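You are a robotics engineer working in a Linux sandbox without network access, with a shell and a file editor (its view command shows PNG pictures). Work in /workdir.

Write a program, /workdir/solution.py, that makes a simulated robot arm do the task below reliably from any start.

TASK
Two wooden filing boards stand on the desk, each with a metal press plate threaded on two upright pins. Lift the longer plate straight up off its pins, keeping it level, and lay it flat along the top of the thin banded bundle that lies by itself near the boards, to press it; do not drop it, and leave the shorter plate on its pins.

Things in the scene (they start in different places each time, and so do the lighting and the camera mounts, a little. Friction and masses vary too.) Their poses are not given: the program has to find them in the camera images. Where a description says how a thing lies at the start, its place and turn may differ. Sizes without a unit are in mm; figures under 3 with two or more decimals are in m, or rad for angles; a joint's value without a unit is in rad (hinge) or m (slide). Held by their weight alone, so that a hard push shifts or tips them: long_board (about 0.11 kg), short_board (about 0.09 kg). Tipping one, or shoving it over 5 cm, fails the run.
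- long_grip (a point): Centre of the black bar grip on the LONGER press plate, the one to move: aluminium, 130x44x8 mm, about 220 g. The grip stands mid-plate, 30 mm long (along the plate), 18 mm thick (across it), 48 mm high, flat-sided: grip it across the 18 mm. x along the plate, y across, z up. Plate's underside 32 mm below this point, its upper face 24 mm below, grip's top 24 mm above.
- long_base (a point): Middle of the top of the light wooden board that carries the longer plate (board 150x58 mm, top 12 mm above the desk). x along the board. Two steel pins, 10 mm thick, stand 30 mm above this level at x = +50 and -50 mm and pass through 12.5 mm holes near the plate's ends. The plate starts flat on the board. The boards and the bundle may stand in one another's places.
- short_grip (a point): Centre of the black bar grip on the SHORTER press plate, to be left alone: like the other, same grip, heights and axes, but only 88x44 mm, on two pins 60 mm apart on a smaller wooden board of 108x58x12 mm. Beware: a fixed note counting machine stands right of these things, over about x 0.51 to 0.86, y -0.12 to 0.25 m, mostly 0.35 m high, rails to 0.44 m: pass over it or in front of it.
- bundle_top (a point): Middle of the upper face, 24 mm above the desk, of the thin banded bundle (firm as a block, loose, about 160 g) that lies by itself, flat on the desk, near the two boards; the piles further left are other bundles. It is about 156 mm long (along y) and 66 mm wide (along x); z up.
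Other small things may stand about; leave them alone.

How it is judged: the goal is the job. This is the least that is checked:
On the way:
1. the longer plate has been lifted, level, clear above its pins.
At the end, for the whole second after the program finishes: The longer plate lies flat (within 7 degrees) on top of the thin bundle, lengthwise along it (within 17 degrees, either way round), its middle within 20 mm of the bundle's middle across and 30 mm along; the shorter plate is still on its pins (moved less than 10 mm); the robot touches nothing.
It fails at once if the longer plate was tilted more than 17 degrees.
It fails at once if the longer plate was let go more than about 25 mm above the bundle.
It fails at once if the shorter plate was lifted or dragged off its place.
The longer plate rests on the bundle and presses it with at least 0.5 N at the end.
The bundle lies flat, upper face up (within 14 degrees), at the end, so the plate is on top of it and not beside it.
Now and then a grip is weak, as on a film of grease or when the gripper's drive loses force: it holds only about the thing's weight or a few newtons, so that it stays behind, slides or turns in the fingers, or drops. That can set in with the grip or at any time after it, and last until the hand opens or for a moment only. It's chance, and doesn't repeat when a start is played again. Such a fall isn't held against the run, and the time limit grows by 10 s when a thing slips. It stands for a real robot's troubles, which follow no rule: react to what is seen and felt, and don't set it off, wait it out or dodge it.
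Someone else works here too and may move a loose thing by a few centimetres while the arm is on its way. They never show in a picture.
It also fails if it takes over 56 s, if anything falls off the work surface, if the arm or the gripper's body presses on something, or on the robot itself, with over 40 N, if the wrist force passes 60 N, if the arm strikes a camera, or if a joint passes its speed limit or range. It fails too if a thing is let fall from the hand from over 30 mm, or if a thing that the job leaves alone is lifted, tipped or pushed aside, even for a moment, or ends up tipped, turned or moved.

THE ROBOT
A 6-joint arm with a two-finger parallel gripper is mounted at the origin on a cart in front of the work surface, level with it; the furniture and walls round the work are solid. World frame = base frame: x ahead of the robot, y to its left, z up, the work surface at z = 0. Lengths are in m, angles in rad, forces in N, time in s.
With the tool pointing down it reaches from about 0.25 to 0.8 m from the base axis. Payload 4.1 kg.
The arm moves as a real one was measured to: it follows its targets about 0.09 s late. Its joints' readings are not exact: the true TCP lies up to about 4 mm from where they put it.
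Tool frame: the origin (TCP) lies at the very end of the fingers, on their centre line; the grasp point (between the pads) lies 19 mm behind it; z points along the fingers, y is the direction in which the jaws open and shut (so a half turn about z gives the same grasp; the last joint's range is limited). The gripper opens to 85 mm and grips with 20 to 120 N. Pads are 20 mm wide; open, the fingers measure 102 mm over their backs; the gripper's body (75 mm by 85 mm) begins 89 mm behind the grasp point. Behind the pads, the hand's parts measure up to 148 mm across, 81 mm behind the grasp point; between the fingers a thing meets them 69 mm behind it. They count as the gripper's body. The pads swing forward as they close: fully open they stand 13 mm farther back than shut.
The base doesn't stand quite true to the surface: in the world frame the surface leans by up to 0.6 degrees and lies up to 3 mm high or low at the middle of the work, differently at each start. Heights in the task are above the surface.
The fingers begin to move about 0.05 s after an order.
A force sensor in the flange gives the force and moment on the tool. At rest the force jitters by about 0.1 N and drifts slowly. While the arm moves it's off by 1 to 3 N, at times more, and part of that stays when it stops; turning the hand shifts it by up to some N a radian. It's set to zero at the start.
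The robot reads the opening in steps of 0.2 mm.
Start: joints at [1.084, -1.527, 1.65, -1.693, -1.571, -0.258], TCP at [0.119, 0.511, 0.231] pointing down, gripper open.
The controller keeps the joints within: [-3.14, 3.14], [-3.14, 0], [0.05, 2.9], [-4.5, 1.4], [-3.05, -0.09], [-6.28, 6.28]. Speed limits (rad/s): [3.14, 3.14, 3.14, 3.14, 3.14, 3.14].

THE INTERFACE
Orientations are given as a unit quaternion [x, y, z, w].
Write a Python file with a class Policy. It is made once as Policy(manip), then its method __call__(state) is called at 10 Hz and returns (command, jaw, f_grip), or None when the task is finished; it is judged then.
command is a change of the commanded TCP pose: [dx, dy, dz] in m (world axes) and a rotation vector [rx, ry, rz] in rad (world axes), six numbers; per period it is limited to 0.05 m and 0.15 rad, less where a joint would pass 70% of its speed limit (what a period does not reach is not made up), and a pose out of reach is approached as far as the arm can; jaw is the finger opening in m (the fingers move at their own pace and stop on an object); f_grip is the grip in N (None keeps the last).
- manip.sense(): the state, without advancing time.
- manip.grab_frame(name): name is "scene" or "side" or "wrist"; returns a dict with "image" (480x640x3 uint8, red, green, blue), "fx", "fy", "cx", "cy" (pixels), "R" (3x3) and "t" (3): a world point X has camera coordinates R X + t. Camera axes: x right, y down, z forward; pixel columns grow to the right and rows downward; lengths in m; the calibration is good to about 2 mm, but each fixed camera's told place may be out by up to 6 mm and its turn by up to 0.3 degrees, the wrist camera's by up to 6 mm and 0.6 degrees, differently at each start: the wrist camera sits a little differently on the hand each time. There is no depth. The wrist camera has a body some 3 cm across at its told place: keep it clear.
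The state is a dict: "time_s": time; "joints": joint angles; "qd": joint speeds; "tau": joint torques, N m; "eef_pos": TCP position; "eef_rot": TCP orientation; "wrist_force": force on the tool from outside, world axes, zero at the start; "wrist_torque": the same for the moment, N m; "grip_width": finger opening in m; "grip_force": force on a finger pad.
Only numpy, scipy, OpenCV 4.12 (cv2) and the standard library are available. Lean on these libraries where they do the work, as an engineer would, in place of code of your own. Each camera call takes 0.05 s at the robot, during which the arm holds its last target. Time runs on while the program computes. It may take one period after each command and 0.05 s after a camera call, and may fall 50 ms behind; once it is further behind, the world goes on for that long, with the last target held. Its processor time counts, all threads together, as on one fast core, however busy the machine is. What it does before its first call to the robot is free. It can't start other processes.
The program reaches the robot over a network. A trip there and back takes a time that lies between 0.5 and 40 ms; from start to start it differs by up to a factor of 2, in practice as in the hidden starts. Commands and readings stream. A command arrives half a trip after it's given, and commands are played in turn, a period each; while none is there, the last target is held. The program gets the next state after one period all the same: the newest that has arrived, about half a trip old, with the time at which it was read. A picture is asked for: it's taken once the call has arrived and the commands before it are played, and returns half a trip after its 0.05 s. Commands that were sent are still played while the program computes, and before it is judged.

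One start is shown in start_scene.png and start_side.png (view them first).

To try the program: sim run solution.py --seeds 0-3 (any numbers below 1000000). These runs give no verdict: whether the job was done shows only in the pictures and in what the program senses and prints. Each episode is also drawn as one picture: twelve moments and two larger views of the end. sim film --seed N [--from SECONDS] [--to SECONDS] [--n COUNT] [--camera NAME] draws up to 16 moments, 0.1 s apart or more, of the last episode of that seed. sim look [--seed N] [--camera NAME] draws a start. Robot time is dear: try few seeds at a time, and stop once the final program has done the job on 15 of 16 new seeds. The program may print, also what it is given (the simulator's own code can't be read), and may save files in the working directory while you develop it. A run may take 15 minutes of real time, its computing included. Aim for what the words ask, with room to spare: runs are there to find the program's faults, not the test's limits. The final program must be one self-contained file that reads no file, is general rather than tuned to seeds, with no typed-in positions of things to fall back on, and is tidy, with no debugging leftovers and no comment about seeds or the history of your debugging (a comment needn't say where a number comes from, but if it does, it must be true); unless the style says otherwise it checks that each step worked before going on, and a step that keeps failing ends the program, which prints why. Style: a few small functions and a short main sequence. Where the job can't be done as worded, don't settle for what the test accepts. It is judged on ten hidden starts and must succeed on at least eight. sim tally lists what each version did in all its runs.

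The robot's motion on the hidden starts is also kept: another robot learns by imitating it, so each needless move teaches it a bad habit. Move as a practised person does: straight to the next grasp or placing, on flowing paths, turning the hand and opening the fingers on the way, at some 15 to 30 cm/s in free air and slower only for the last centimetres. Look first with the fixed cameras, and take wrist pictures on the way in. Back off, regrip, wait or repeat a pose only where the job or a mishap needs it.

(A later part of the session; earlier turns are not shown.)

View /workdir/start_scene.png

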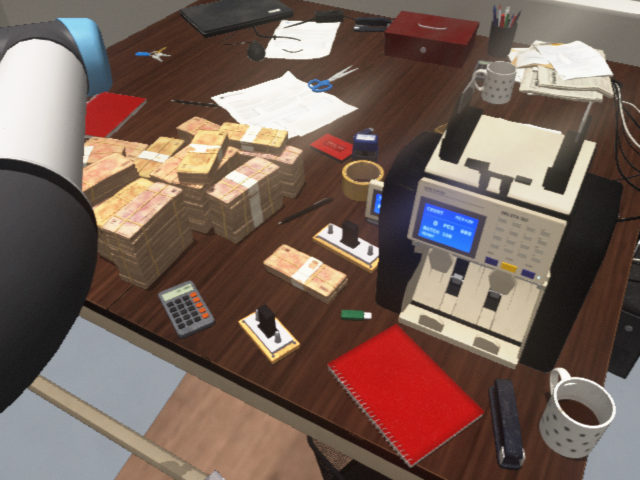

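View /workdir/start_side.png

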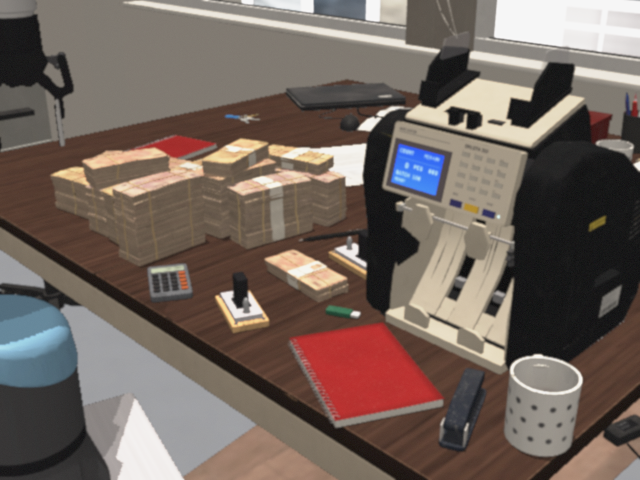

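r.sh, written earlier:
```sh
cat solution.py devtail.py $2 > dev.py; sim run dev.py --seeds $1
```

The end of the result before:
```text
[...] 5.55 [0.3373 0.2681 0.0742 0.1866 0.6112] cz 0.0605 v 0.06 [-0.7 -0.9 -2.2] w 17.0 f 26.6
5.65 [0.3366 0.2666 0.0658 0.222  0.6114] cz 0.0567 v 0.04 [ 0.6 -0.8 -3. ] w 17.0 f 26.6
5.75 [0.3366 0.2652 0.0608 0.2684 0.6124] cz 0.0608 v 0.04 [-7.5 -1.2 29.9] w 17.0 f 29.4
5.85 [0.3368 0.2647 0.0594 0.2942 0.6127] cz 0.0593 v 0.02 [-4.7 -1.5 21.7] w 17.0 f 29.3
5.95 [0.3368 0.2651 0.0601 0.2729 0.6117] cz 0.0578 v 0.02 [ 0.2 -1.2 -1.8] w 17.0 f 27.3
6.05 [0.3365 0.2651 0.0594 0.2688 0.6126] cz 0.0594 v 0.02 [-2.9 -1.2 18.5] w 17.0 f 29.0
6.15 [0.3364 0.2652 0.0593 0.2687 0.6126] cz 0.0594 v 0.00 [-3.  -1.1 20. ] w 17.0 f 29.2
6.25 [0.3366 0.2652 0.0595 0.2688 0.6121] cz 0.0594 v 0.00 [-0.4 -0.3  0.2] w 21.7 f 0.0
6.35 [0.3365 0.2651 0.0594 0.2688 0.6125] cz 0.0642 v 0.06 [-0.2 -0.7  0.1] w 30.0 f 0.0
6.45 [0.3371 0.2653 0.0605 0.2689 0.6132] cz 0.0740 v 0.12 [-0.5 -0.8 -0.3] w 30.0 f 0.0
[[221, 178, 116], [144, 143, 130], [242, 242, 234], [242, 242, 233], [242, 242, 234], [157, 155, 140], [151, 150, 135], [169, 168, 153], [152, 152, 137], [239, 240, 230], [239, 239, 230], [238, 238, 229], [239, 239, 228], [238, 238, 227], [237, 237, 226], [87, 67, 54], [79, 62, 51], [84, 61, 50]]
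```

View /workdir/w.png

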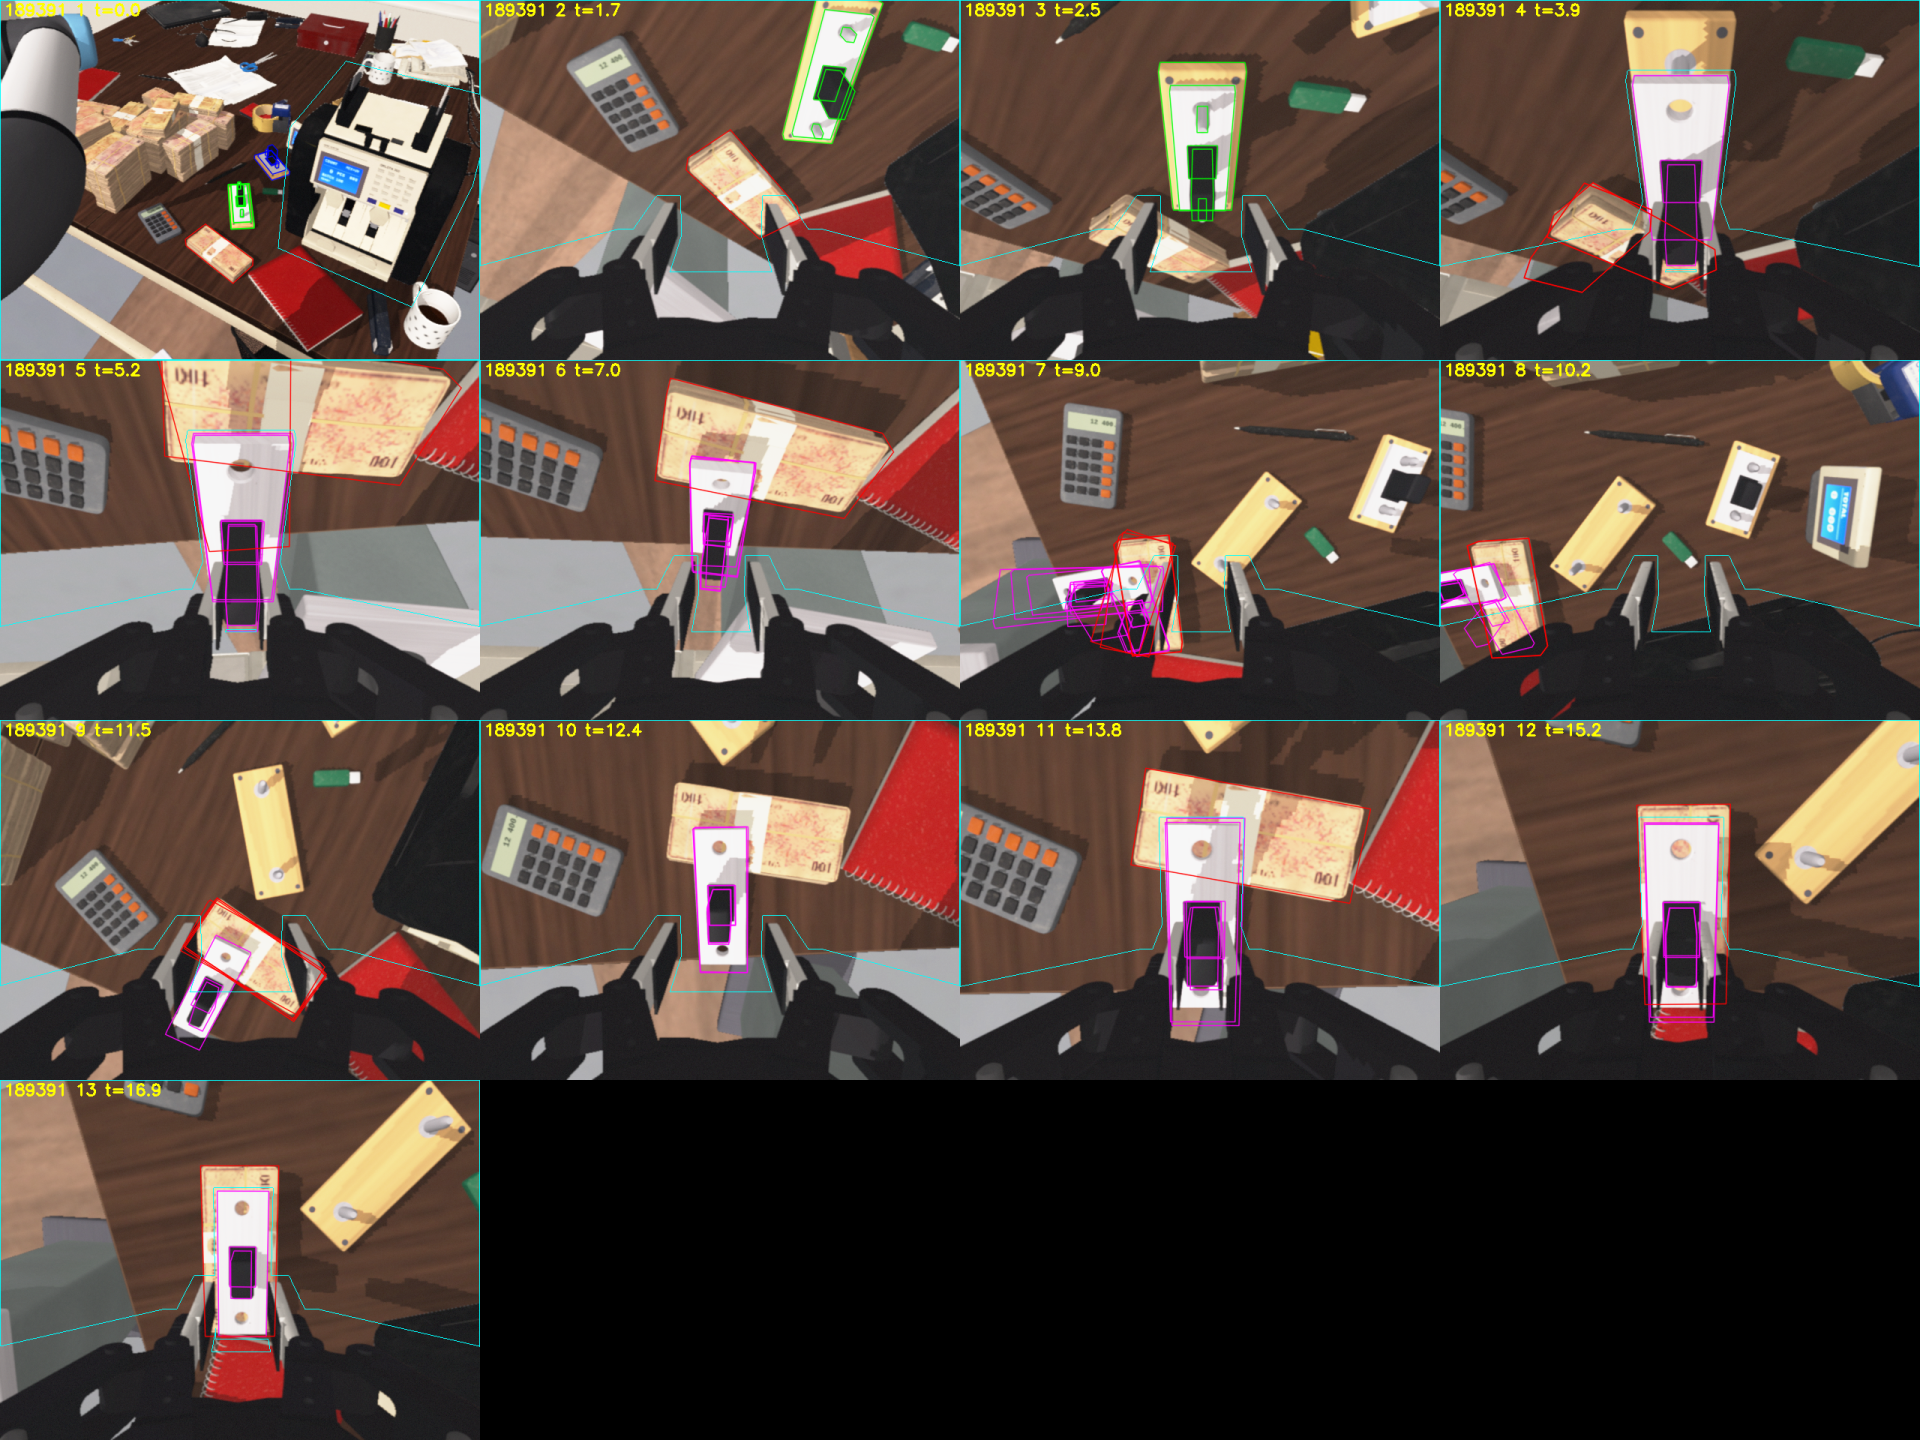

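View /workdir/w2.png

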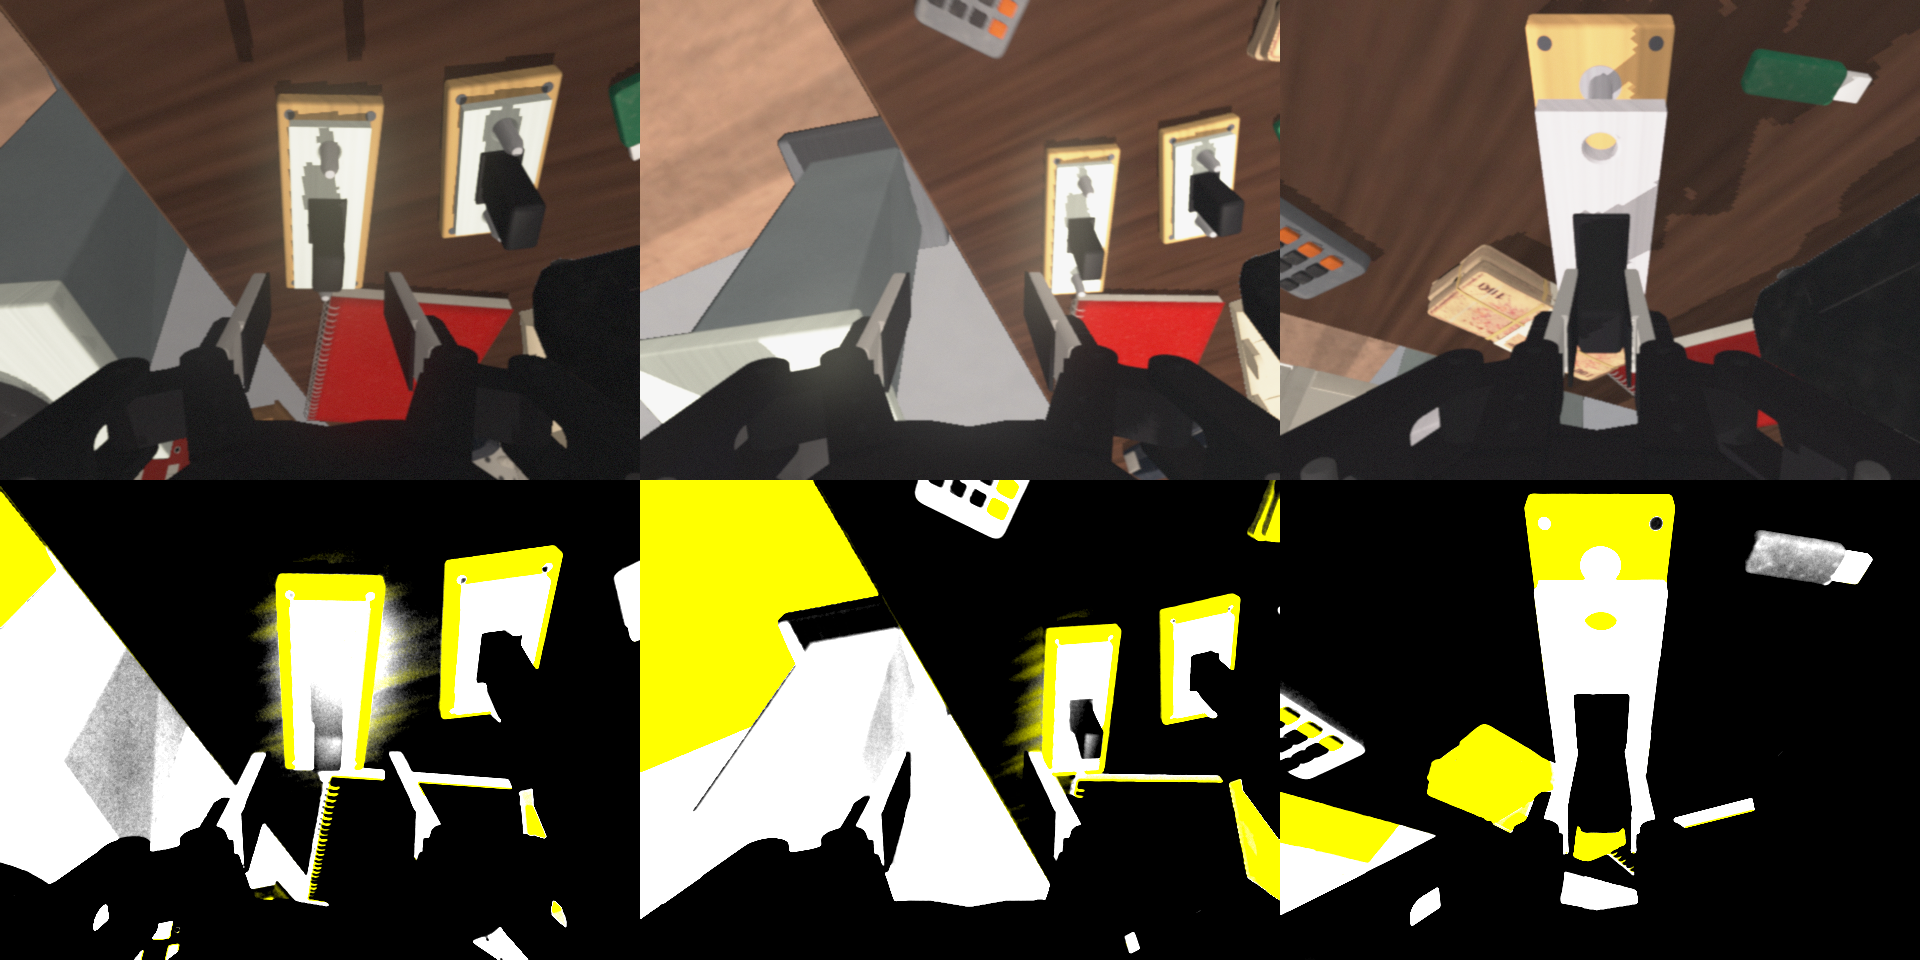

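```bash
cd /workdir && cat -n solution.py
```

```bash
cd /workdir && cat r.sh devtail.py show.py ld.py ends.py; ls logs; sim tally
```

```text
     1	"""Lift the longer press plate off its pins and lay it along the thin bundle.
     2	
     3	A pose is (x, y, z, yaw, pitch, roll). A thing's pose is that of the middle of
     4	its underside, x along its length. The hand's pose is that of its grasp point,
     5	with z pointing up the fingers and the wrist camera on its +x side, so that
     6	pitch leans the hand about the jaw axis and leaves a held plate level.
     7	"""
     8	from collections import namedtuple
     9	from contextlib import suppress
    10	from copy import copy
    11	from itertools import chain, islice, product
    12	
    13	import cv2
    14	import numpy as np
    15	from scipy.fft import irfft2, rfft2
    16	from scipy.interpolate import CubicHermiteSpline, PchipInterpolator
    17	from scipy.optimize import least_squares
    18	from scipy.spatial.transform import Rotation
    19	
    20	cv2.setNumThreads(1)
    21	
    22	PERIOD = 0.1
    23	CRUISE, CREEP, ACCELERATION = 0.28, 0.010, 0.6
    24	METRIC = np.array([1, 1, 1, 0.22, 0.22, 0.22])  # path length per m and per rad
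    25	UP = np.array([0, 0, 1.0, 0, 0, 0])
    26	JAW_OPEN, JAW_RELEASE, GRIP_FORCE, GRIP_THICKNESS = 0.050, 0.030, 25.0, 0.018
    27	BOARD_TOP, BUNDLE_TOP, PIN_TOP, GRIP_TOP = 0.012, 0.024, 0.042, 0.068
    28	GRASP_HEIGHT = 0.041  # of the grasp point above the plate's underside
    29	STANDOFF, HOVER = 0.065, 0.035  # last looks: short of the grip, above the bundle
    30	TOUCH_FORCE, BUMP_FORCE = 3.0, 12.0
    31	ATTEMPTS = 5
    32	
    33	
    34	class Mishap(Exception):
    35	    """A step did not work; the job can be taken up again."""
    36	
    37	
    38	class GiveUp(Exception):
    39	    """The job cannot be done."""
    40	
    41	
    42	# ---------------------------------------------------------------- geometry
    43	
    44	def matrix(pose):
    45	    T = np.eye(4)
    46	    T[:3, :3] = Rotation.from_euler("ZYX", pose[3:]).as_matrix()
    47	    T[:3, 3] = pose[:3]
    48	    return T
    49	
    50	
    51	def to_pose(T, near_yaw=0.0):
    52	    yaw, pitch, roll = Rotation.from_matrix(T[:3, :3]).as_euler("ZYX")
    53	    return np.r_[T[:3, 3], near_yaw + wrap(yaw - near_yaw, 2 * np.pi), pitch, roll]
    54	
    55	
    56	def wrap(angle, period):
    57	    return (angle + period / 2) % period - period / 2
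    58	
    59	
    60	def apply(T, points):
    61	    return points @ T[:3, :3].T + T[:3, 3]
    62	
    63	
    64	def box(x, y, z):
    65	    """Corners of a box; each side is a (low, high) span or a centred width."""
    66	    spans = [s if np.ndim(s) else (-s / 2, s / 2) for s in (x, y, z)]
    67	    return np.array(list(product(*spans)))
    68	
    69	
    70	HAND_TO_TCP = matrix([0, 0, -0.019, 0, 0, np.pi])
    71	
    72	
    73	def hand_matrix(state):
    74	    T = np.eye(4)
    75	    T[:3, :3] = Rotation.from_quat(state["eef_rot"]).as_matrix()
    76	    T[:3, 3] = state["eef_pos"]
    77	    return T @ np.linalg.inv(HAND_TO_TCP)
    78	
    79	
    80	def backed_off(hand, distance):
    81	    return np.r_[hand[:3] + distance * matrix(hand)[:3, 2], hand[3:]]
    82	
    83	
    84	# ---------------------------------------------------------------- clearance
    85	
    86	# Keep-out boxes as (frame, corners), sized from camera pictures: the counting machine's
    87	# body, its rails, and the piles on the left.
    88	MACHINE_FRAME = matrix([0.54, 0.168, 0, np.radians(16), 0, 0])
    89	MACHINE = box((-0.04, 0.26), (-0.30, 0.014), (0, 0.35))
    90	OBSTACLES = [(MACHINE_FRAME, MACHINE),
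    91	             (MACHINE_FRAME, box((0.01, 0.15), (-0.25, -0.045), (0, 0.44))),
    92	             (np.eye(4), box((0.24, 0.80), (0.49, 0.80), (0, 0.125))),
    93	             (np.eye(4), box((0.24, 0.80), (0.54, 0.80), (0, 0.15)))]
    94	# Spheres (x, y, z, radius) round the knuckles, body, camera, flange and wrist centre.
    95	HAND_SPHERES = np.array([[0, -0.05, 0.081, 0.02], [0, 0.05, 0.081, 0.02], [0, 0, 0.125, 0.048],
    96	                         [0.071, 0, 0.168, 0.024], [0, 0, 0.2, 0.045], [0, 0, 0.29, 0.045]])
    97	HAND_MARGIN, ARM_MARGIN, PLANNING_MARGIN = 0.010, 0.020, 0.028
    98	
    99	
   100	def arm_spheres(hands):
   101	    """Centres and radii of spheres covering hand, wrist and forearm (a UR5e's), and spare reach."""
   102	    R = Rotation.from_euler("ZYX", hands[:, 3:]).as_matrix()
   103	    centres = list(hands[:, :3] + np.einsum("nij,kj->kni", R, HAND_SPHERES[:, :3]))
   104	    wrist = centres[-1]
   105	    pan = np.arctan2(wrist[:, 1], wrist[:, 0]) - np.arcsin(0.134 / np.hypot(*wrist[:, :2].T))
   106	    left = np.c_[-np.sin(pan), np.cos(pan), 0 * pan]
   107	    outward = np.cross(left, R[:, :, 2])
   108	    forearm_end = wrist - 0.1 * outward / np.linalg.norm(outward, axis=1)[:, None] - 0.127 * left
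   109	    span = forearm_end - [0, 0, 0.163]
   110	    reach = np.linalg.norm(span, axis=1)[:, None]
   111	    along = np.minimum((0.392 ** 2 - 0.425 ** 2 + reach ** 2) / (2 * reach), 0.392)
   112	    to_elbow = (np.cross(span, left) * np.sqrt(0.392 ** 2 - along ** 2) - span * along) / reach
   113	    centres += [forearm_end + s * to_elbow for s in (0.1, 0.2, 0.3, 0.4)]
   114	    centres += [forearm_end + s * left for s in np.linspace(-0.02, 0.127, 6)]
   115	    return np.array(centres), np.r_[HAND_SPHERES[:, 3], [0.043] * 10], 0.80 - reach[:, 0]
   116	
   117	
   118	def crowding(hands, arm_margin=ARM_MARGIN):
   119	    """How far the gripper and the arm come within their margins of the obstacles, per hand pose."""
   120	    centres, radii, spare_reach = arm_spheres(np.atleast_2d(hands))
   121	    gap = np.inf
   122	    for frame, corners in OBSTACLES:
   123	        local = apply(np.linalg.inv(frame), centres)
   124	        out = np.maximum(corners[0] - local, local - corners[-1])
   125	        distance = np.linalg.norm(np.maximum(out, 0), axis=2) + np.minimum(out.max(axis=2), 0)
   126	        gap = np.minimum(gap, distance - radii[:, None])
   127	    arm_gap = np.minimum(gap[5:].min(axis=0), spare_reach)
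   128	    return np.maximum(HAND_MARGIN - gap[:5].min(axis=0), 0) + np.maximum(arm_margin - arm_gap, 0)
   129	
   130	
   131	def with_room(hand, limit):
   132	    """The hand's pose, eased out of any crowding by moving the plate's ends `limit` at most."""
   133	    if crowding(hand)[0] == 0:
   134	        return hand
   135	    shifts = np.array(list(product(np.linspace(-1, 1, 7), repeat=3)))
   136	    shifts = limit * shifts[np.linalg.norm(shifts, axis=1) < 1.06]
   137	    hands = np.tile(hand, (len(shifts), 1))
   138	    hands[:, [0, 1, 3]] += shifts / (1, 1, 0.065)
   139	    return hands[np.argmin(3 * crowding(hands) + np.linalg.norm(shifts, axis=1))]
   140	
   141	
   142	def plan(plate, bundle, hand):
   143	    """Grasp yaw, lean and placing yaw with the least turning that keeps the arm off the machine.
   144	
   145	    The hand only leans towards its camera, which then sees past the held plate.
   146	    """
   147	    options = []
   148	    for flip, long_way, lean in product((0, 1), (0, 1), np.radians(np.arange(0, 46, 5))):
   149	        first, second = wrap(plate[3] - hand[3], np.pi), wrap(bundle[3] - plate[3], np.pi)
   150	        first -= flip * np.copysign(np.pi, first)
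   151	        second -= long_way * np.copysign(np.pi, second)
   152	        options.append((hand[3] + first, lean, hand[3] + first + second))
   153	    yaw, lean, end_yaw = np.array(options).T
   154	    worst = np.zeros((3, len(yaw)))  # at the grasp, on the way, at the bundle
   155	    for stage, s in ((0, 0), (1, 0.25), (1, 0.5), (1, 0.75), (2, 1)):
   156	        point = (1 - s) * plate[:3] + s * (bundle[:3] + [0, 0, BUNDLE_TOP])
   157	        point = np.tile(point + [0, 0, GRASP_HEIGHT + 0.04 * (stage == 1)], (len(yaw), 1))
   158	        hands = np.c_[point, (1 - s) * yaw + s * end_yaw, lean, 0 * yaw]
   159	        worst[stage] = np.maximum(worst[stage], crowding(hands, PLANNING_MARGIN))
   160	    turning = 0.6 * np.abs(yaw - hand[3]) + np.abs(end_yaw - yaw) + lean + np.abs(lean - hand[4]) / 2
   161	    wound_up = np.abs(np.c_[yaw, end_yaw] - np.pi / 2).max(axis=1) > 4.5
   162	    best = np.argmin(turning + 120 * worst.sum(axis=0) + 100 * wound_up)
   163	    if worst[:, best].max() > PLANNING_MARGIN + 0.03:
   164	        raise GiveUp("every way to the plate and the bundle runs the arm into the counting machine")
   165	    return options[best]
   166	
   167	
   168	# ---------------------------------------------------------------- vision
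   169	
   170	# Pictures are reduced to two channels: brighter than the desk, and bare metal.
   171	WARM, METAL, BLACK = (255, 0), (255, 255), (0, 0)
   172	Sighting = namedtuple("Sighting", "pose misfit seen")  # mean difference; share of the model in view
   173	GOOD_MISFIT, MAX_MISFIT, HOLD_MISFIT = 0.10, 0.155, 0.22
   174	# The desk area that is searched, as a grid of cells.
   175	CELL = 0.004
   176	GRID = np.dstack(np.meshgrid(0.16 + CELL * np.arange(192), 0.05 + CELL * np.arange(128)))
   177	WORK_AREA = np.all((GRID > (0.30, 0.18)) & (GRID < (0.80, 0.47)), axis=2)
   178	YAWS = np.radians(np.arange(0, 180, 10))
   179	# How far a fit may be expected to stray in each pose coordinate; 0 holds it fixed.
   180	ON_DESK = np.array([0.01, 0.01, 0, 0.3, 0, 0])
   181	ON_PINS = np.array([0.01, 0.01, 0.005, 0.3, 0, 0])
   182	HELD_FAST = np.array([0.0003, 0.0003, 0, 0, 0, 0])
   183	SLIDING = np.array([0.005, 0.005, 0.02, 0, 0.1, 0])
   184	ANYWHERE = np.array([0.05, 0.05, 0.03, 1, 0.1, 0.04])
   185	
   186	
   187	def project(P, points):
   188	    uvw = points @ P[:, :3].T + P[:, 3]
   189	    return uvw[..., :2] / np.maximum(uvw[..., 2:], 0.01)
   190	
   191	
   192	def fill(canvas, pixels, colour):
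   193	    cv2.fillConvexPoly(canvas, cv2.convexHull(np.int32(pixels * 16)), colour, shift=4)
   194	
   195	
   196	class Model:
   197	    """Coloured boxes, bottom first; `channels` weighs the two channels in a comparison."""
   198	
   199	    def __init__(self, parts, channels):
   200	        self.parts, self.channels = parts, np.float32(channels)
   201	        self.spectra = np.conj(rfft2(np.float32([self.template(yaw) for yaw in YAWS])))
   202	
   203	    def template(self, yaw):
   204	        """Plan view in which each visible cell earns 0.35, less its difference from the picture."""
   205	        rows, columns = WORK_AREA.shape
   206	        T = matrix([columns // 2, rows // 2, 0, yaw, 0, 0])
   207	        drawing = np.zeros((rows, columns, 2), np.uint8)
   208	        for corners, colour in self.parts:
   209	            fill(drawing, apply(T, corners / CELL)[:, :2], colour)
   210	        region = cv2.dilate(drawing[..., 0], np.ones((5, 5)))[..., None] / 255 * self.channels
   211	        wanted = drawing / 255
   212	        template = np.dstack([region * (2 * wanted - 1), (region * (0.35 - wanted)).sum(axis=2)])
   213	        return np.fft.ifftshift(template, axes=(0, 1)).transpose(2, 0, 1)
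   214	
   215	
   216	def plate_model(length, pin_x=None):
   217	    """A press plate; with `pin_x`, together with its board and pins."""
   218	    # Drawing fattens a box by about 1 mm, and the grip's corners are round: the sizes allow for that.
   219	    plate = [(box(length - 0.001, 0.043, (0, 0.008)), METAL)]
   220	    grip = [(box(0.035, 0.0225, (0.008, 0.010)), BLACK), (box(0.028, 0.015, (0.008, 0.055)), BLACK)]
   221	    if pin_x is None:
   222	        return Model(plate + grip, (0, 1))
   223	    board = [(box(length + 0.019, 0.057, (-BOARD_TOP, 0)), WARM)]
   224	    pins = [(box(0.007, 0.007, (0.008, 0.027)) + [x, 0, 0], METAL) for x in (-pin_x, pin_x)]
   225	    return Model(board + plate + pins + grip, (1, 1))
   226	
   227	
   228	LONG_ON_BOARD, SHORT_ON_BOARD = plate_model(0.130, 0.05), plate_model(0.088, 0.03)
   229	PLATE = plate_model(0.130)
   230	BUNDLE = Model([(box(0.156, 0.066, (0, BUNDLE_TOP)), WARM)], (1, 0.4))
   231	
   232	
   233	def camera_matrices(frame):
   234	    K = np.array([[frame["fx"], 0, frame["cx"]], [0, frame["fy"], frame["cy"]], [0, 0, 1]])
   235	    return K, np.vstack([np.c_[frame["R"], frame["t"]], [0, 0, 0, 1]])
   236	
   237	
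   238	def material_maps(image):
   239	    red, green, blue = cv2.split(cv2.GaussianBlur(image, (3, 3), 0.7).astype(np.float32) + 1)
   240	    r, g, b = red[::6, ::6], green[::6, ::6], blue[::6, ::6]
   241	    desk = (r > 1.3 * g) & (r < 1.9 * g) & (g > b) & (g < 1.5 * b) & (g < 100)
   242	    level = float(np.percentile(g[desk] if desk.any() else g, 65))
   243	    bright = np.clip((green / level - 1.22) / 0.3, 0, 1)
   244	    tint_limit = np.clip(34 - 1.1 * (green - 225), 12, 34)  # overexposure bleaches the paper
   245	    return cv2.merge([bright, bright * np.clip(0.5 + (tint_limit - red + blue) / 10, 0, 1)])
   246	
   247	
   248	def wrist_camera_shift(frame, hand, opening):
   249	    """Error of the wrist camera's told place, in its own axes, from the two open pads."""
   250	    K, extrinsic = camera_matrices(frame)
   251	    to_camera = extrinsic @ hand
   252	    darkness = np.clip(100 - frame["image"].max(axis=2).astype(np.float32), 0, 50)
   253	    tips, found = [], []
   254	    for y in np.array([-0.5, 0.5]) * (opening + 0.0008):  # the dark pads show about a pixel thin
   255	        tip = apply(to_camera, np.array([0, y, -0.006]))
   256	        pad = project(K @ to_camera[:3], box(0.02, (y, y), (-0.006, 0.03)))
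   257	        pixel = project(K @ np.eye(3, 4), tip)
   258	        u, v = np.int32(pixel) - (16, 34)
   259	        template = np.zeros((68, 32), np.float32)
   260	        fill(template, pad - (u, v), 1)
   261	        score = cv2.matchTemplate(darkness[v - 26:v + 94, u - 26:u + 58], template, cv2.TM_CCOEFF_NORMED)
   262	        _, best, _, place = cv2.minMaxLoc(score)
   263	        if best < 0.6:
   264	            print("finger pads not recognised: using the wrist camera's told place")
   265	            return np.zeros(3)
   266	        tips.append(tip)
   267	        found.append(pixel + place - 26)
   268	    return least_squares(lambda d: (project(K @ np.eye(3, 4), tips + d) - found).ravel(), np.zeros(3)).x
   269	
   270	
   271	class View:
   272	    """One picture, in which box models are searched for and fitted."""
   273	
   274	    def __init__(self, frame, shift=0.0):
   275	        K, extrinsic = camera_matrices(frame)
   276	        extrinsic[:3, 3] += shift
   277	        self.P, self.focal, self.eye = K @ extrinsic[:3], K[0, 0], np.linalg.inv(extrinsic)[:3, 3]
   278	        self.maps = material_maps(frame["image"])
   279	        self.visible = np.ones(self.maps.shape[:2], np.float32)
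   280	
   281	    def hide(self, T, corners):
   282	        fill(self.visible, project(self.P @ T, corners), 0)
   283	
   284	    def search(self, model, height, area):
   285	        """Best matches, best first, of the model's plan view with the picture laid flat."""
   286	        pixels = np.float32(project(self.P, np.dstack([GRID, np.full(area.shape, height + 0.01)])))
< truncated lines 287-449 >
...      tangents[0] = self.velocity / speed
   450	        if heading is not None:
   451	            tangents[-1] = heading / np.linalg.norm(heading * METRIC)
   452	        spline = CubicHermiteSpline(chords, points, tangents)
   453	        u = np.linspace(0, chords[-1], 200)
   454	        arc = np.r_[0, np.cumsum(np.linalg.norm(np.diff(spline(u), axis=0) * METRIC, axis=1))]
   455	        for pose in spline(np.interp(np.cumsum(step_lengths(arc[-1], speed, top_speed, end_speed)), arc, u)):
   456	            yield from self.step(pose)
   457	            if -self.state["wrist_force"] @ self.velocity[:3] > BUMP_FORCE * np.linalg.norm(self.velocity[:3]):
   458	                yield from self.stop()
   459	                raise Mishap("the hand met something")
   460	            if self.holding and self.feels_slip():
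   461	                return False
   462	        if end_speed == 0:
   463	            self.velocity = np.zeros(6)
   464	        return True
   465	
   466	    def stop(self):
   467	        """Take back the part of the commanded motion that the arm has not yet made."""
   468	        yield from self.step(to_pose(hand_matrix(self.state), self.pose[3]))
   469	        self.velocity = np.zeros(6)
   470	
   471	    def touch_down(self, depth, speed=CREEP):
   472	        """Creep down until the load is felt to land, or by `depth` at most."""
   473	        forces = []
   474	        for _ in range(int(depth / (speed * PERIOD))):
   475	            yield from self.step(self.pose - UP * speed * PERIOD)
   476	            forces.append(self.state["wrist_force"][2])
   477	            if forces[-1] - min(forces) > TOUCH_FORCE:
   478	                break
   479	        yield from self.stop()
   480	
   481	    def move_jaw(self, opening):
   482	        """Move the fingers and wait until they are there or press on something."""
   483	        self.jaw, self.holding, self.held_width = opening, False, None
   484	        for period in range(10):
   485	            before = self.state["grip_width"]
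   486	            yield from self.step(self.pose)
   487	            width = self.state["grip_width"]
   488	            pressing = opening < width and self.state["grip_force"] > GRIP_FORCE / 2
   489	            if pressing or abs(width - opening) < 0.004 or (period > 1 and width == before):
   490	                return
   491	
   492	
   493	# ---------------------------------------------------------------- the job
   494	
   495	def newest(seen, known):
   496	    return known if seen is None else seen
   497	
   498	
   499	class Job:
   500	    """What is known of the things, and the steps that move the plate."""
   501	
   502	    def __init__(self, robot):
   503	        self.robot = robot
   504	        self.plate = self.board = self.short = self.bundle = None
   505	        self.on_pins = True  # whether the plate is known to lie on its board
   506	        self.desk = 0.0  # height of the desk as the wrist camera finds it
   507	        self.hold = None  # the plate in the hand's frame
   508	        self.place_yaw = None
   509	        self.doubt = None  # how far off the plate's height in the hand may be
   510	
   511	    def find_bundle(self, view, least_seen):
   512	        bundle = view.find(BUNDLE, self.desk, ON_DESK, least_seen, self.bundle, self.board)
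   513	        self.bundle = newest(bundle, self.bundle)
   514	        return bundle is not None
   515	
   516	    def find_plate(self, view, least_seen, known=None):
   517	        if self.on_pins:
   518	            plate = view.find(LONG_ON_BOARD, self.desk + BOARD_TOP, ON_PINS, least_seen, known)
   519	            self.board = newest(plate, self.board)
   520	        else:
   521	            plate = view.find(PLATE, self.desk + BOARD_TOP, ANYWHERE, least_seen, known, self.short)
   522	            if plate is not None:
   523	                plate[4:] *= np.abs(plate[4:]) > 0.06  # a smaller tilt is only noise
   524	                shift = plate - self.board
   525	                self.on_pins = np.linalg.norm(shift[:3] * (1, 1, 0.6)) < 0.007 and not plate[4:].any()
   526	        self.plate = newest(plate, self.plate)
   527	        return plate is not None
   528	
   529	    def survey(self, view):
   530	        """Update all the things from one picture."""
   531	        self.find_plate(view, 0.4)
   532	        self.find_bundle(view, 0.25)
   533	        if self.short is None:
   534	            self.short = view.find(SHORT_ON_BOARD, BOARD_TOP, ON_DESK, 0.4, not_at=self.board)
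   535	
   536	    def search_from_above(self):
   537	        """For a thing that is hidden or lost: rise and look down along the work area."""
   538	        robot = self.robot
   539	        middle = GRID[WORK_AREA].mean(axis=0)
   540	        yaw = robot.pose[3] + wrap(np.pi / 2 - robot.pose[3], 2 * np.pi)
   541	        for offset in (-0.08, 0.08):
   542	            above = np.r_[middle + (offset, 0.03), 0.26, yaw, 0, 0]
   543	            rise = [backed_off(robot.pose, 0.08)] if robot.pose[2] < 0.2 else []
   544	            yield from robot.glide(rise + [above])
   545	            self.survey(robot.look()[0])
   546	            if self.plate is not None and self.bundle is not None:
   547	                return
   548	        raise GiveUp("cannot find the " + ("longer plate" if self.plate is None else "bundle"))
   549	
   550	    def grasp_pose(self, lean=None):
   551	        """The hand on the grip; `lean` is planned anew unless given."""
   552	        yaw = self.robot.pose[3]
   553	        if lean is None:
   554	            yaw, lean, self.place_yaw = plan(self.plate, self.bundle, self.robot.pose)
   555	        half_turn = np.pi * np.round((yaw - self.plate[3]) / np.pi)
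   556	        self.plate = to_pose(matrix(self.plate) @ matrix([0, 0, 0, half_turn, 0, 0]), yaw)
   557	        self.hold = np.linalg.inv(matrix([0, 0, GRASP_HEIGHT, 0, lean, 0]))
   558	        return self.hand_for(self.plate), lean
   559	
   560	    def hand_for(self, plate):
   561	        return to_pose(matrix(plate) @ np.linalg.inv(self.hold), plate[3])
   562	
   563	    def reach(self):
   564	        """Go to the grip, correcting the aim with two wrist pictures on the way."""
   565	        robot = self.robot
   566	        robot.jaw = JAW_OPEN
   567	        grasp, lean = self.grasp_pose()
   568	        way = backed_off(grasp, STANDOFF) - robot.pose
   569	        distance = np.linalg.norm(way[:2])
   570	        if distance > 0.2:
   571	            lookout = robot.pose + way * (1 - 0.1 / distance)
   572	            lookout[2] = grasp[2] + 0.15
   573	            yield from robot.glide([lookout], 0.22, way / distance - 0.45 * UP)
   574	            self.survey(robot.look()[0])
   575	            grasp, lean = self.grasp_pose()
   576	        yield from robot.glide([backed_off(grasp, STANDOFF)], 0.10, backed_off(grasp, -1) - grasp)
   577	        view, _ = robot.look()
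   578	        if not self.find_plate(view, 0.35, self.plate):
   579	            self.plate = None
   580	            raise Mishap("the plate is not where it was seen")
   581	        if self.on_pins:
   582	            self.desk = self.bundle[2] = self.plate[2] - BOARD_TOP
   583	        self.doubt = 0.003 if self.on_pins else 0.009
   584	        aimed = grasp
   585	        grasp, _ = self.grasp_pose(lean)
   586	        far = np.linalg.norm(((grasp - aimed) * METRIC)[[0, 1, 3]]) > 0.012
   587	        knots = [backed_off(grasp, STANDOFF - 0.015), grasp] if far else [grasp]
   588	        yield from robot.glide(knots, 0, backed_off(grasp, -1) - grasp, 0.12)
   589	
   590	    def grip(self):
   591	        robot = self.robot
   592	        yield from robot.move_jaw(0.0)
   593	        self.on_pins = False
   594	        if abs(robot.state["grip_width"] - GRIP_THICKNESS) > 0.004:
   595	            raise Mishap("the fingers did not close on the grip")
   596	        robot.holding = True
   597	
   598	    def check_hold(self):
   599	        """Picture the plate in the hand and allow for any slip. Returns the view past the plate."""
   600	        view, hand = self.robot.look()
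   601	        expected = to_pose(hand @ self.hold)
   602	        plate = view.follow_plate(expected)
   603	        if plate is None:
   604	            print("cannot make out the plate in the fingers")
   605	            plate, self.doubt = expected, HOVER
   606	        elif plate is not expected:
   607	            print("the plate has shifted in the fingers")
   608	            self.hold, self.doubt = np.linalg.inv(hand) @ matrix(plate), 0.012
   609	        view.hide_plate(plate)
   610	        return view
   611	
   612	    def held_plate(self):
   613	        return to_pose(matrix(self.robot.pose) @ self.hold, self.robot.pose[3])
   614	
   615	    def lift(self):
   616	        """Straight up until the plate is clear above the pins."""
   617	        robot = self.robot
   618	        clear = max(self.desk + PIN_TOP + 0.012, self.plate[2] + 0.025)
   619	        if not (yield from robot.glide([robot.pose + UP * (clear - self.plate[2])], 0.07, UP, 0.10)):
   620	            raise Mishap("the grip is slipping")
   621	        lowest = clear - self.doubt - 0.006
   622	        self.find_bundle(self.check_hold(), 0.4)
   623	        held = self.held_plate()
   624	        if self.doubt >= HOVER or held[2] < lowest or abs(held[4] - self.plate[4]) > 0.17:
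   625	            raise Mishap("the plate slid in the fingers")
   626	
   627	    def place_pose(self):
   628	        """The plate on the bundle, a little off centre if the machine leaves the hand no room."""
   629	        self.place_yaw += wrap(self.bundle[3] - self.place_yaw, np.pi)
   630	        place = np.r_[self.bundle[:2], self.desk + BUNDLE_TOP, self.place_yaw, 0, 0]
   631	        hand = self.hand_for(place)
   632	        return place + with_room(hand, 0.011) - hand
   633	
   634	    def arch(self):
   635	        """The plate's way to just above the bundle, high enough for the other grip if it is near."""
   636	        start, end = self.held_plate(), self.place_pose() + UP * HOVER
   637	        way = end - start
   638	        if np.linalg.norm(way[:2]) < 0.03:
   639	            return [end]
   640	        height = self.desk + GRIP_TOP + 0.018
   641	        route = np.linspace(start[:2], end[:2], 20)
   642	        if self.short is not None and np.linalg.norm(route - self.short[:2], axis=1).min() > 0.10:
   643	            height = self.desk + PIN_TOP + 0.028
   644	        bend = min(0.3, 0.035 / np.linalg.norm(way * METRIC))
   645	        shoulders = np.array([start + way * bend, end - way * bend])
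   646	        shoulders[:, 2] = max(height, start[2])
   647	        return [*shoulders, end]
   648	
   649	    def carry(self):
   650	        """Follow the arch, laying it out afresh whenever the plate slips."""
   651	        while not (yield from self.robot.glide([self.hand_for(p) for p in self.arch()], 0.06, -UP)):
   652	            self.check_hold()
   653	
   654	    def lay(self):
   655	        """Look past the plate for the bundle, follow it if it was moved, and set the plate on it."""
   656	        for _ in range(ATTEMPTS):
   657	            if not self.find_bundle(self.check_hold(), 0.08):
   658	                print("the bundle is hidden: going by where it was last seen")
   659	            place = self.place_pose()
   660	            far = np.linalg.norm((place - self.held_plate())[:2]) > 0.012
   661	            heights = [self.doubt + 0.012, self.doubt] if far else [self.doubt]
   662	            knots = [self.hand_for(place + UP * height) for height in heights]
   663	            if (yield from self.robot.glide(knots, 2 * CREEP, -UP, 0.12 if far else 0.08)):
   664	                yield from self.robot.touch_down(self.doubt + 0.015)
   665	                return
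   666	        raise Mishap("the plate keeps slipping")
   667	
   668	    def put_down(self):
   669	        """After a mishap, lower the plate onto whatever is beneath it rather than drop it."""
   670	        with suppress(Mishap):
   671	            if self.robot.holding:
   672	                yield from self.robot.touch_down(self.robot.pose[2] - self.desk - GRASP_HEIGHT, 1.5 * CREEP)
   673	
   674	    def let_go(self):
   675	        """Open, draw back along the fingers, and look at what lies there."""
   676	        robot = self.robot
   677	        expected = self.held_plate() if robot.holding else None
   678	        if robot.state["grip_width"] < JAW_RELEASE:
   679	            yield from robot.move_jaw(JAW_RELEASE)
   680	        yield from robot.glide([backed_off(robot.pose, 0.045), with_room(backed_off(robot.pose, 0.08), 0.015)])
   681	        view, _ = robot.look()
   682	        if not self.find_plate(view, 0.3, expected):
   683	            self.plate = None if expected is None else view.follow_plate(expected)
   684	        if self.plate is not None:
   685	            view.hide_plate(self.plate)
   686	        self.find_bundle(view, 0.12)
   687	
   688	    def plate_on_bundle(self):
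   689	        if self.plate is None or self.bundle is None:
   690	            return False
   691	        along, across, _, yaw, _, _ = to_pose(np.linalg.inv(matrix(self.bundle)) @ matrix(self.plate))
   692	        return abs(along) < 0.022 and abs(across) < 0.016 and abs(wrap(yaw, np.pi)) < 0.2
   693	
   694	
   695	def main(robot):
   696	    job = Job(robot)
   697	    scene = View(robot.manip.grab_frame("scene"))
   698	    scene.hide(MACHINE_FRAME, MACHINE)
   699	    job.survey(scene)
   700	    for _ in range(ATTEMPTS):
   701	        try:
   702	            if job.plate is None or job.bundle is None:
   703	                yield from job.search_from_above()
   704	            yield from job.reach()
   705	            yield from job.grip()
   706	            yield from job.lift()
   707	            yield from job.carry()
   708	            yield from job.lay()
   709	        except Mishap as mishap:
   710	            print(mishap)
   711	            yield from job.put_down()
   712	        yield from job.let_go()
   713	        if job.plate_on_bundle():
   714	            print("done: the plate lies on the bundle")
   715	            return
   716	    raise GiveUp(f"the plate is not on the bundle after {ATTEMPTS} attempts")
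   717	
   718	
   719	class Policy:
   720	    def __init__(self, manip):
   721	        self.manip, self.robot, self.commands = manip, None, None
   722	
   723	    def __call__(self, state):
   724	        if self.robot is None:
   725	            self.robot = Robot(self.manip, state)
   726	            self.commands = main(self.robot)
   727	        self.robot.state = state
   728	        try:
   729	            return next(self.commands, None)
   730	        except GiveUp as reason:
   731	            print("giving up:", reason)
   732	            return None
```

```text
cat solution.py devtail.py $2 > dev.py; sim run dev.py --seeds $1

# ======== dev logging
import pickle as _pk, time as _tm, os as _os
np.set_printoptions(precision=4,suppress=True,linewidth=200)
_ID=_tm.time_ns();_F=open(f'logs/{_ID}.pkl','wb')
class _A(list):
    def __init__(s,k): s.k=k
    def append(s,x): list.append(s,x);_pk.dump((s.k,x),_F);_F.flush()
_L={k:_A(k) for k in('st','fr','fit','cmd')}
_fit=View.fit
def _f(self,model,guess,spread):
    r=_fit(self,model,guess,spread)
    n={id(PLATE):'P',id(BUNDLE):'B',id(LONG_ON_BOARD):'L',id(SHORT_ON_BOARD):'S'}[id(model)]
    _L['fit'].append((len(_L['fr'])-1,n,self.P,np.atleast_2d(guess)[0],tuple(r),self.visible>0));return r
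View.fit=_f
_plan=plan
def plan(*a):
    r=_plan(*a);print('plan',np.degrees(r).round());return r
class _M:
    def __init__(s,m): s.m=m
    def grab_frame(s,n):
        f=s.m.grab_frame(n);_L['fr'].append((_L['st'][-1]['time_s'],f));return f
_P=Policy
class Policy(_P):
    def __init__(s,m): _P.__init__(s,_M(m)); s.id=_ID;print('log',str(_ID)[-6:])
    def __call__(s,st):
        _L['st'].append(st)
        r=None
        try:
            r=_P.__call__(s,st); _L['cmd'].append((s.robot.pose,s.robot.jaw))
        finally:
            if r is None:
                print('shift',s.robot.camera_shift*1e3,'crowd',crowding(np.array([to_pose(hand_matrix(x)) for x in _L['st']])).max().round(3))
        return r

_ob=Job.plate_on_bundle
def _o(self):
    if self.plate is not None and self.bundle is not None: print('rel',(to_pose(np.linalg.inv(matrix(self.bundle))@matrix(self.plate))*[1e3,1e3,1e3,57.3,57.3,57.3]).round(1))
    return _ob(self)
Job.plate_on_bundle=_o
from ld import load
import sys,glob,pickle
from solution import *
np.set_printoptions(precision=4,suppress=True,linewidth=200)
M={'P':PLATE,'B':BUNDLE,'L':LONG_ON_BOARD,'S':SHORT_ON_BOARD};C={'P':(255,0,255),'L':(0,255,0),'S':(255,0,0),'B':(0,0,255)}
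rows=[]
for a in [a for a in sys.argv[1:] if a!='-t']:
    L=load(a);o=[];print('==',a)
    for k,(t,f) in enumerate(L['fr']):
        if k==0: continue
        im=f['image'][...,::-1].copy();vis=None
        for kk,n,P,g,(pose,mis,seen),v in L['fit']:
            if kk!=k: continue
            print(k,'t=%.1f'%t,n,pose,'mis %.3f seen %.2f'%(mis,seen),('d '+str((pose-g)*1e3)) if n=='P' else '');vis=v
            if mis<.25:
              for c,_ in M[n].parts: cv2.polylines(im,[cv2.convexHull(np.int32(project(P@matrix(pose),c)*16))],True,C[n],1,cv2.LINE_AA,4)
        if vis is not None: cv2.drawContours(im,cv2.findContours(vis.astype('u1'),1,2)[0],-1,(255,255,0),1)
        cv2.putText(im,'%s %d t=%.1f'%(a,k,t),(5,20),0,.7,(0,255,255),2)
        o.append(cv2.resize(im,(480,360),interpolation=cv2.INTER_AREA))
    while len(o)%4:o.append(o[0]*0)
    rows+=[np.hstack(o[i:i+4]) for i in range(0,len(o),4)]
    if '-t' in sys.argv:
        p=None
        for s,(c,j) in zip(L['st'],L['cmd']):
            h=to_pose(hand_matrix(s));v=0 if p is None else np.linalg.norm(c[:3]-p[:3])*10;p=c
            print('%.2f'%s['time_s'],h[:5],'cz %.4f v %.2f'%(c[2],v),s['wrist_force'].round(1),'w %.1f f %.1f'%(s['grip_width']*1e3,s['grip_force']))
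cv2.imwrite('w.png',np.vstack(rows))
import pickle,glob
def load(a):
    f=open(glob.glob(f'logs/*{a}.pkl')[0],'rb');x=pickle.load(f)
    if isinstance(x,dict): return x
    L={k:[] for k in('st','fr','fit','cmd')}
    try:
        while 1: L[x[0]].append(x[1]);x=pickle.load(f)
    except EOFError: return L
import sys,glob,cv2,numpy as np
o=[]
for f in sys.argv[1:]:
    im=cv2.imread(f)[675:];im=np.hstack([im[40:400,150:450],im[30:390,780:1120]]);im=(255*(im/255)**.7).astype('u1')
    cv2.putText(im,f[10:-4],(5,20),0,.7,(0,255,255),2);o.append(im)
while len(o)%3:o.append(o[0]*0)
cv2.imwrite('e.png',np.vstack([np.hstack(o[i:i+3]) for i in range(0,len(o),3)]))
1799223700004620075.pkl
1799223837986974788.pkl
1799223838001679012.pkl
1799223838017773800.pkl
1799223966351786762.pkl
1799224159654135239.pkl
1799224160352299174.pkl
1799224160871157902.pkl
1799224161131688535.pkl
1799224389787156246.pkl
1799224389926533412.pkl
1799224390047130636.pkl
1799224390146214840.pkl
1799224420353140960.pkl
1799224423897853372.pkl
1799224562168053790.pkl
1799224600443578200.pkl
1799224650507199091.pkl
1799224832244622786.pkl
1799224866728522568.pkl
1799224914824046759.pkl
1799225138609753598.pkl
1799225138855809191.pkl
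1799225138877708331.pkl
1799226152923189391.pkl
1799226152945958803.pkl
versions 1-5: 21 runs
version 6, dev.py: 4 runs, on seeds 0,5-7; peak wrist force 61 N, highest fall 0 mm, largest shift of a thing to be left alone 6 mm
version 7, dev.py: 6 runs, on seeds 7-12; peak wrist force 20 N, highest fall 0 mm, largest shift of a thing to be left alone 0 mm
version 8, dev.py: 1 runs, on seeds 6; peak wrist force 33 N, highest fall 0 mm, largest shift of a thing to be left alone 0 mm
version 9, dev.py: 1 runs, on seeds 5; peak wrist force 24 N, highest fall 4 mm, largest shift of a thing to be left alone 0 mm
version 10, dev.py: 1 runs, on seeds 2; peak wrist force 22 N, highest fall 1 mm, largest shift of a thing to be left alone 2 mm
version 11, dev.py: 1 runs, on seeds 1; peak wrist force 7 N, highest fall 0 mm, largest shift of a thing to be left alone 0 mm
version 12, dev.py: 1 runs, on seeds 2; peak wrist force 5 N, highest fall 1 mm, largest shift of a thing to be left alone 2 mm
version 13, dev.py: 1 runs, on seeds 11; peak wrist force 4 N, highest fall 0 mm, largest shift of a thing to be left alone 14 mm
version 14, solution.py: 8 runs, on seeds 100-107; peak wrist force 22 N, highest fall 0 mm, largest shift of a thing to be left alone 1 mm
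version 15, dev.py: 3 runs, on seeds 103,105,107; peak wrist force 14 N, highest fall 0 mm, largest shift of a thing to be left alone 0 mm
version 16, solution.py as it stands: 8 runs, on seeds 200-207; peak wrist force 32 N, highest fall 0 mm, largest shift of a thing to be left alone 0 mm
version 17, dev.py: 2 runs, on seeds 205-206; peak wrist force 48 N, highest fall 0 mm, largest shift of a thing to be left alone 0 mm
```

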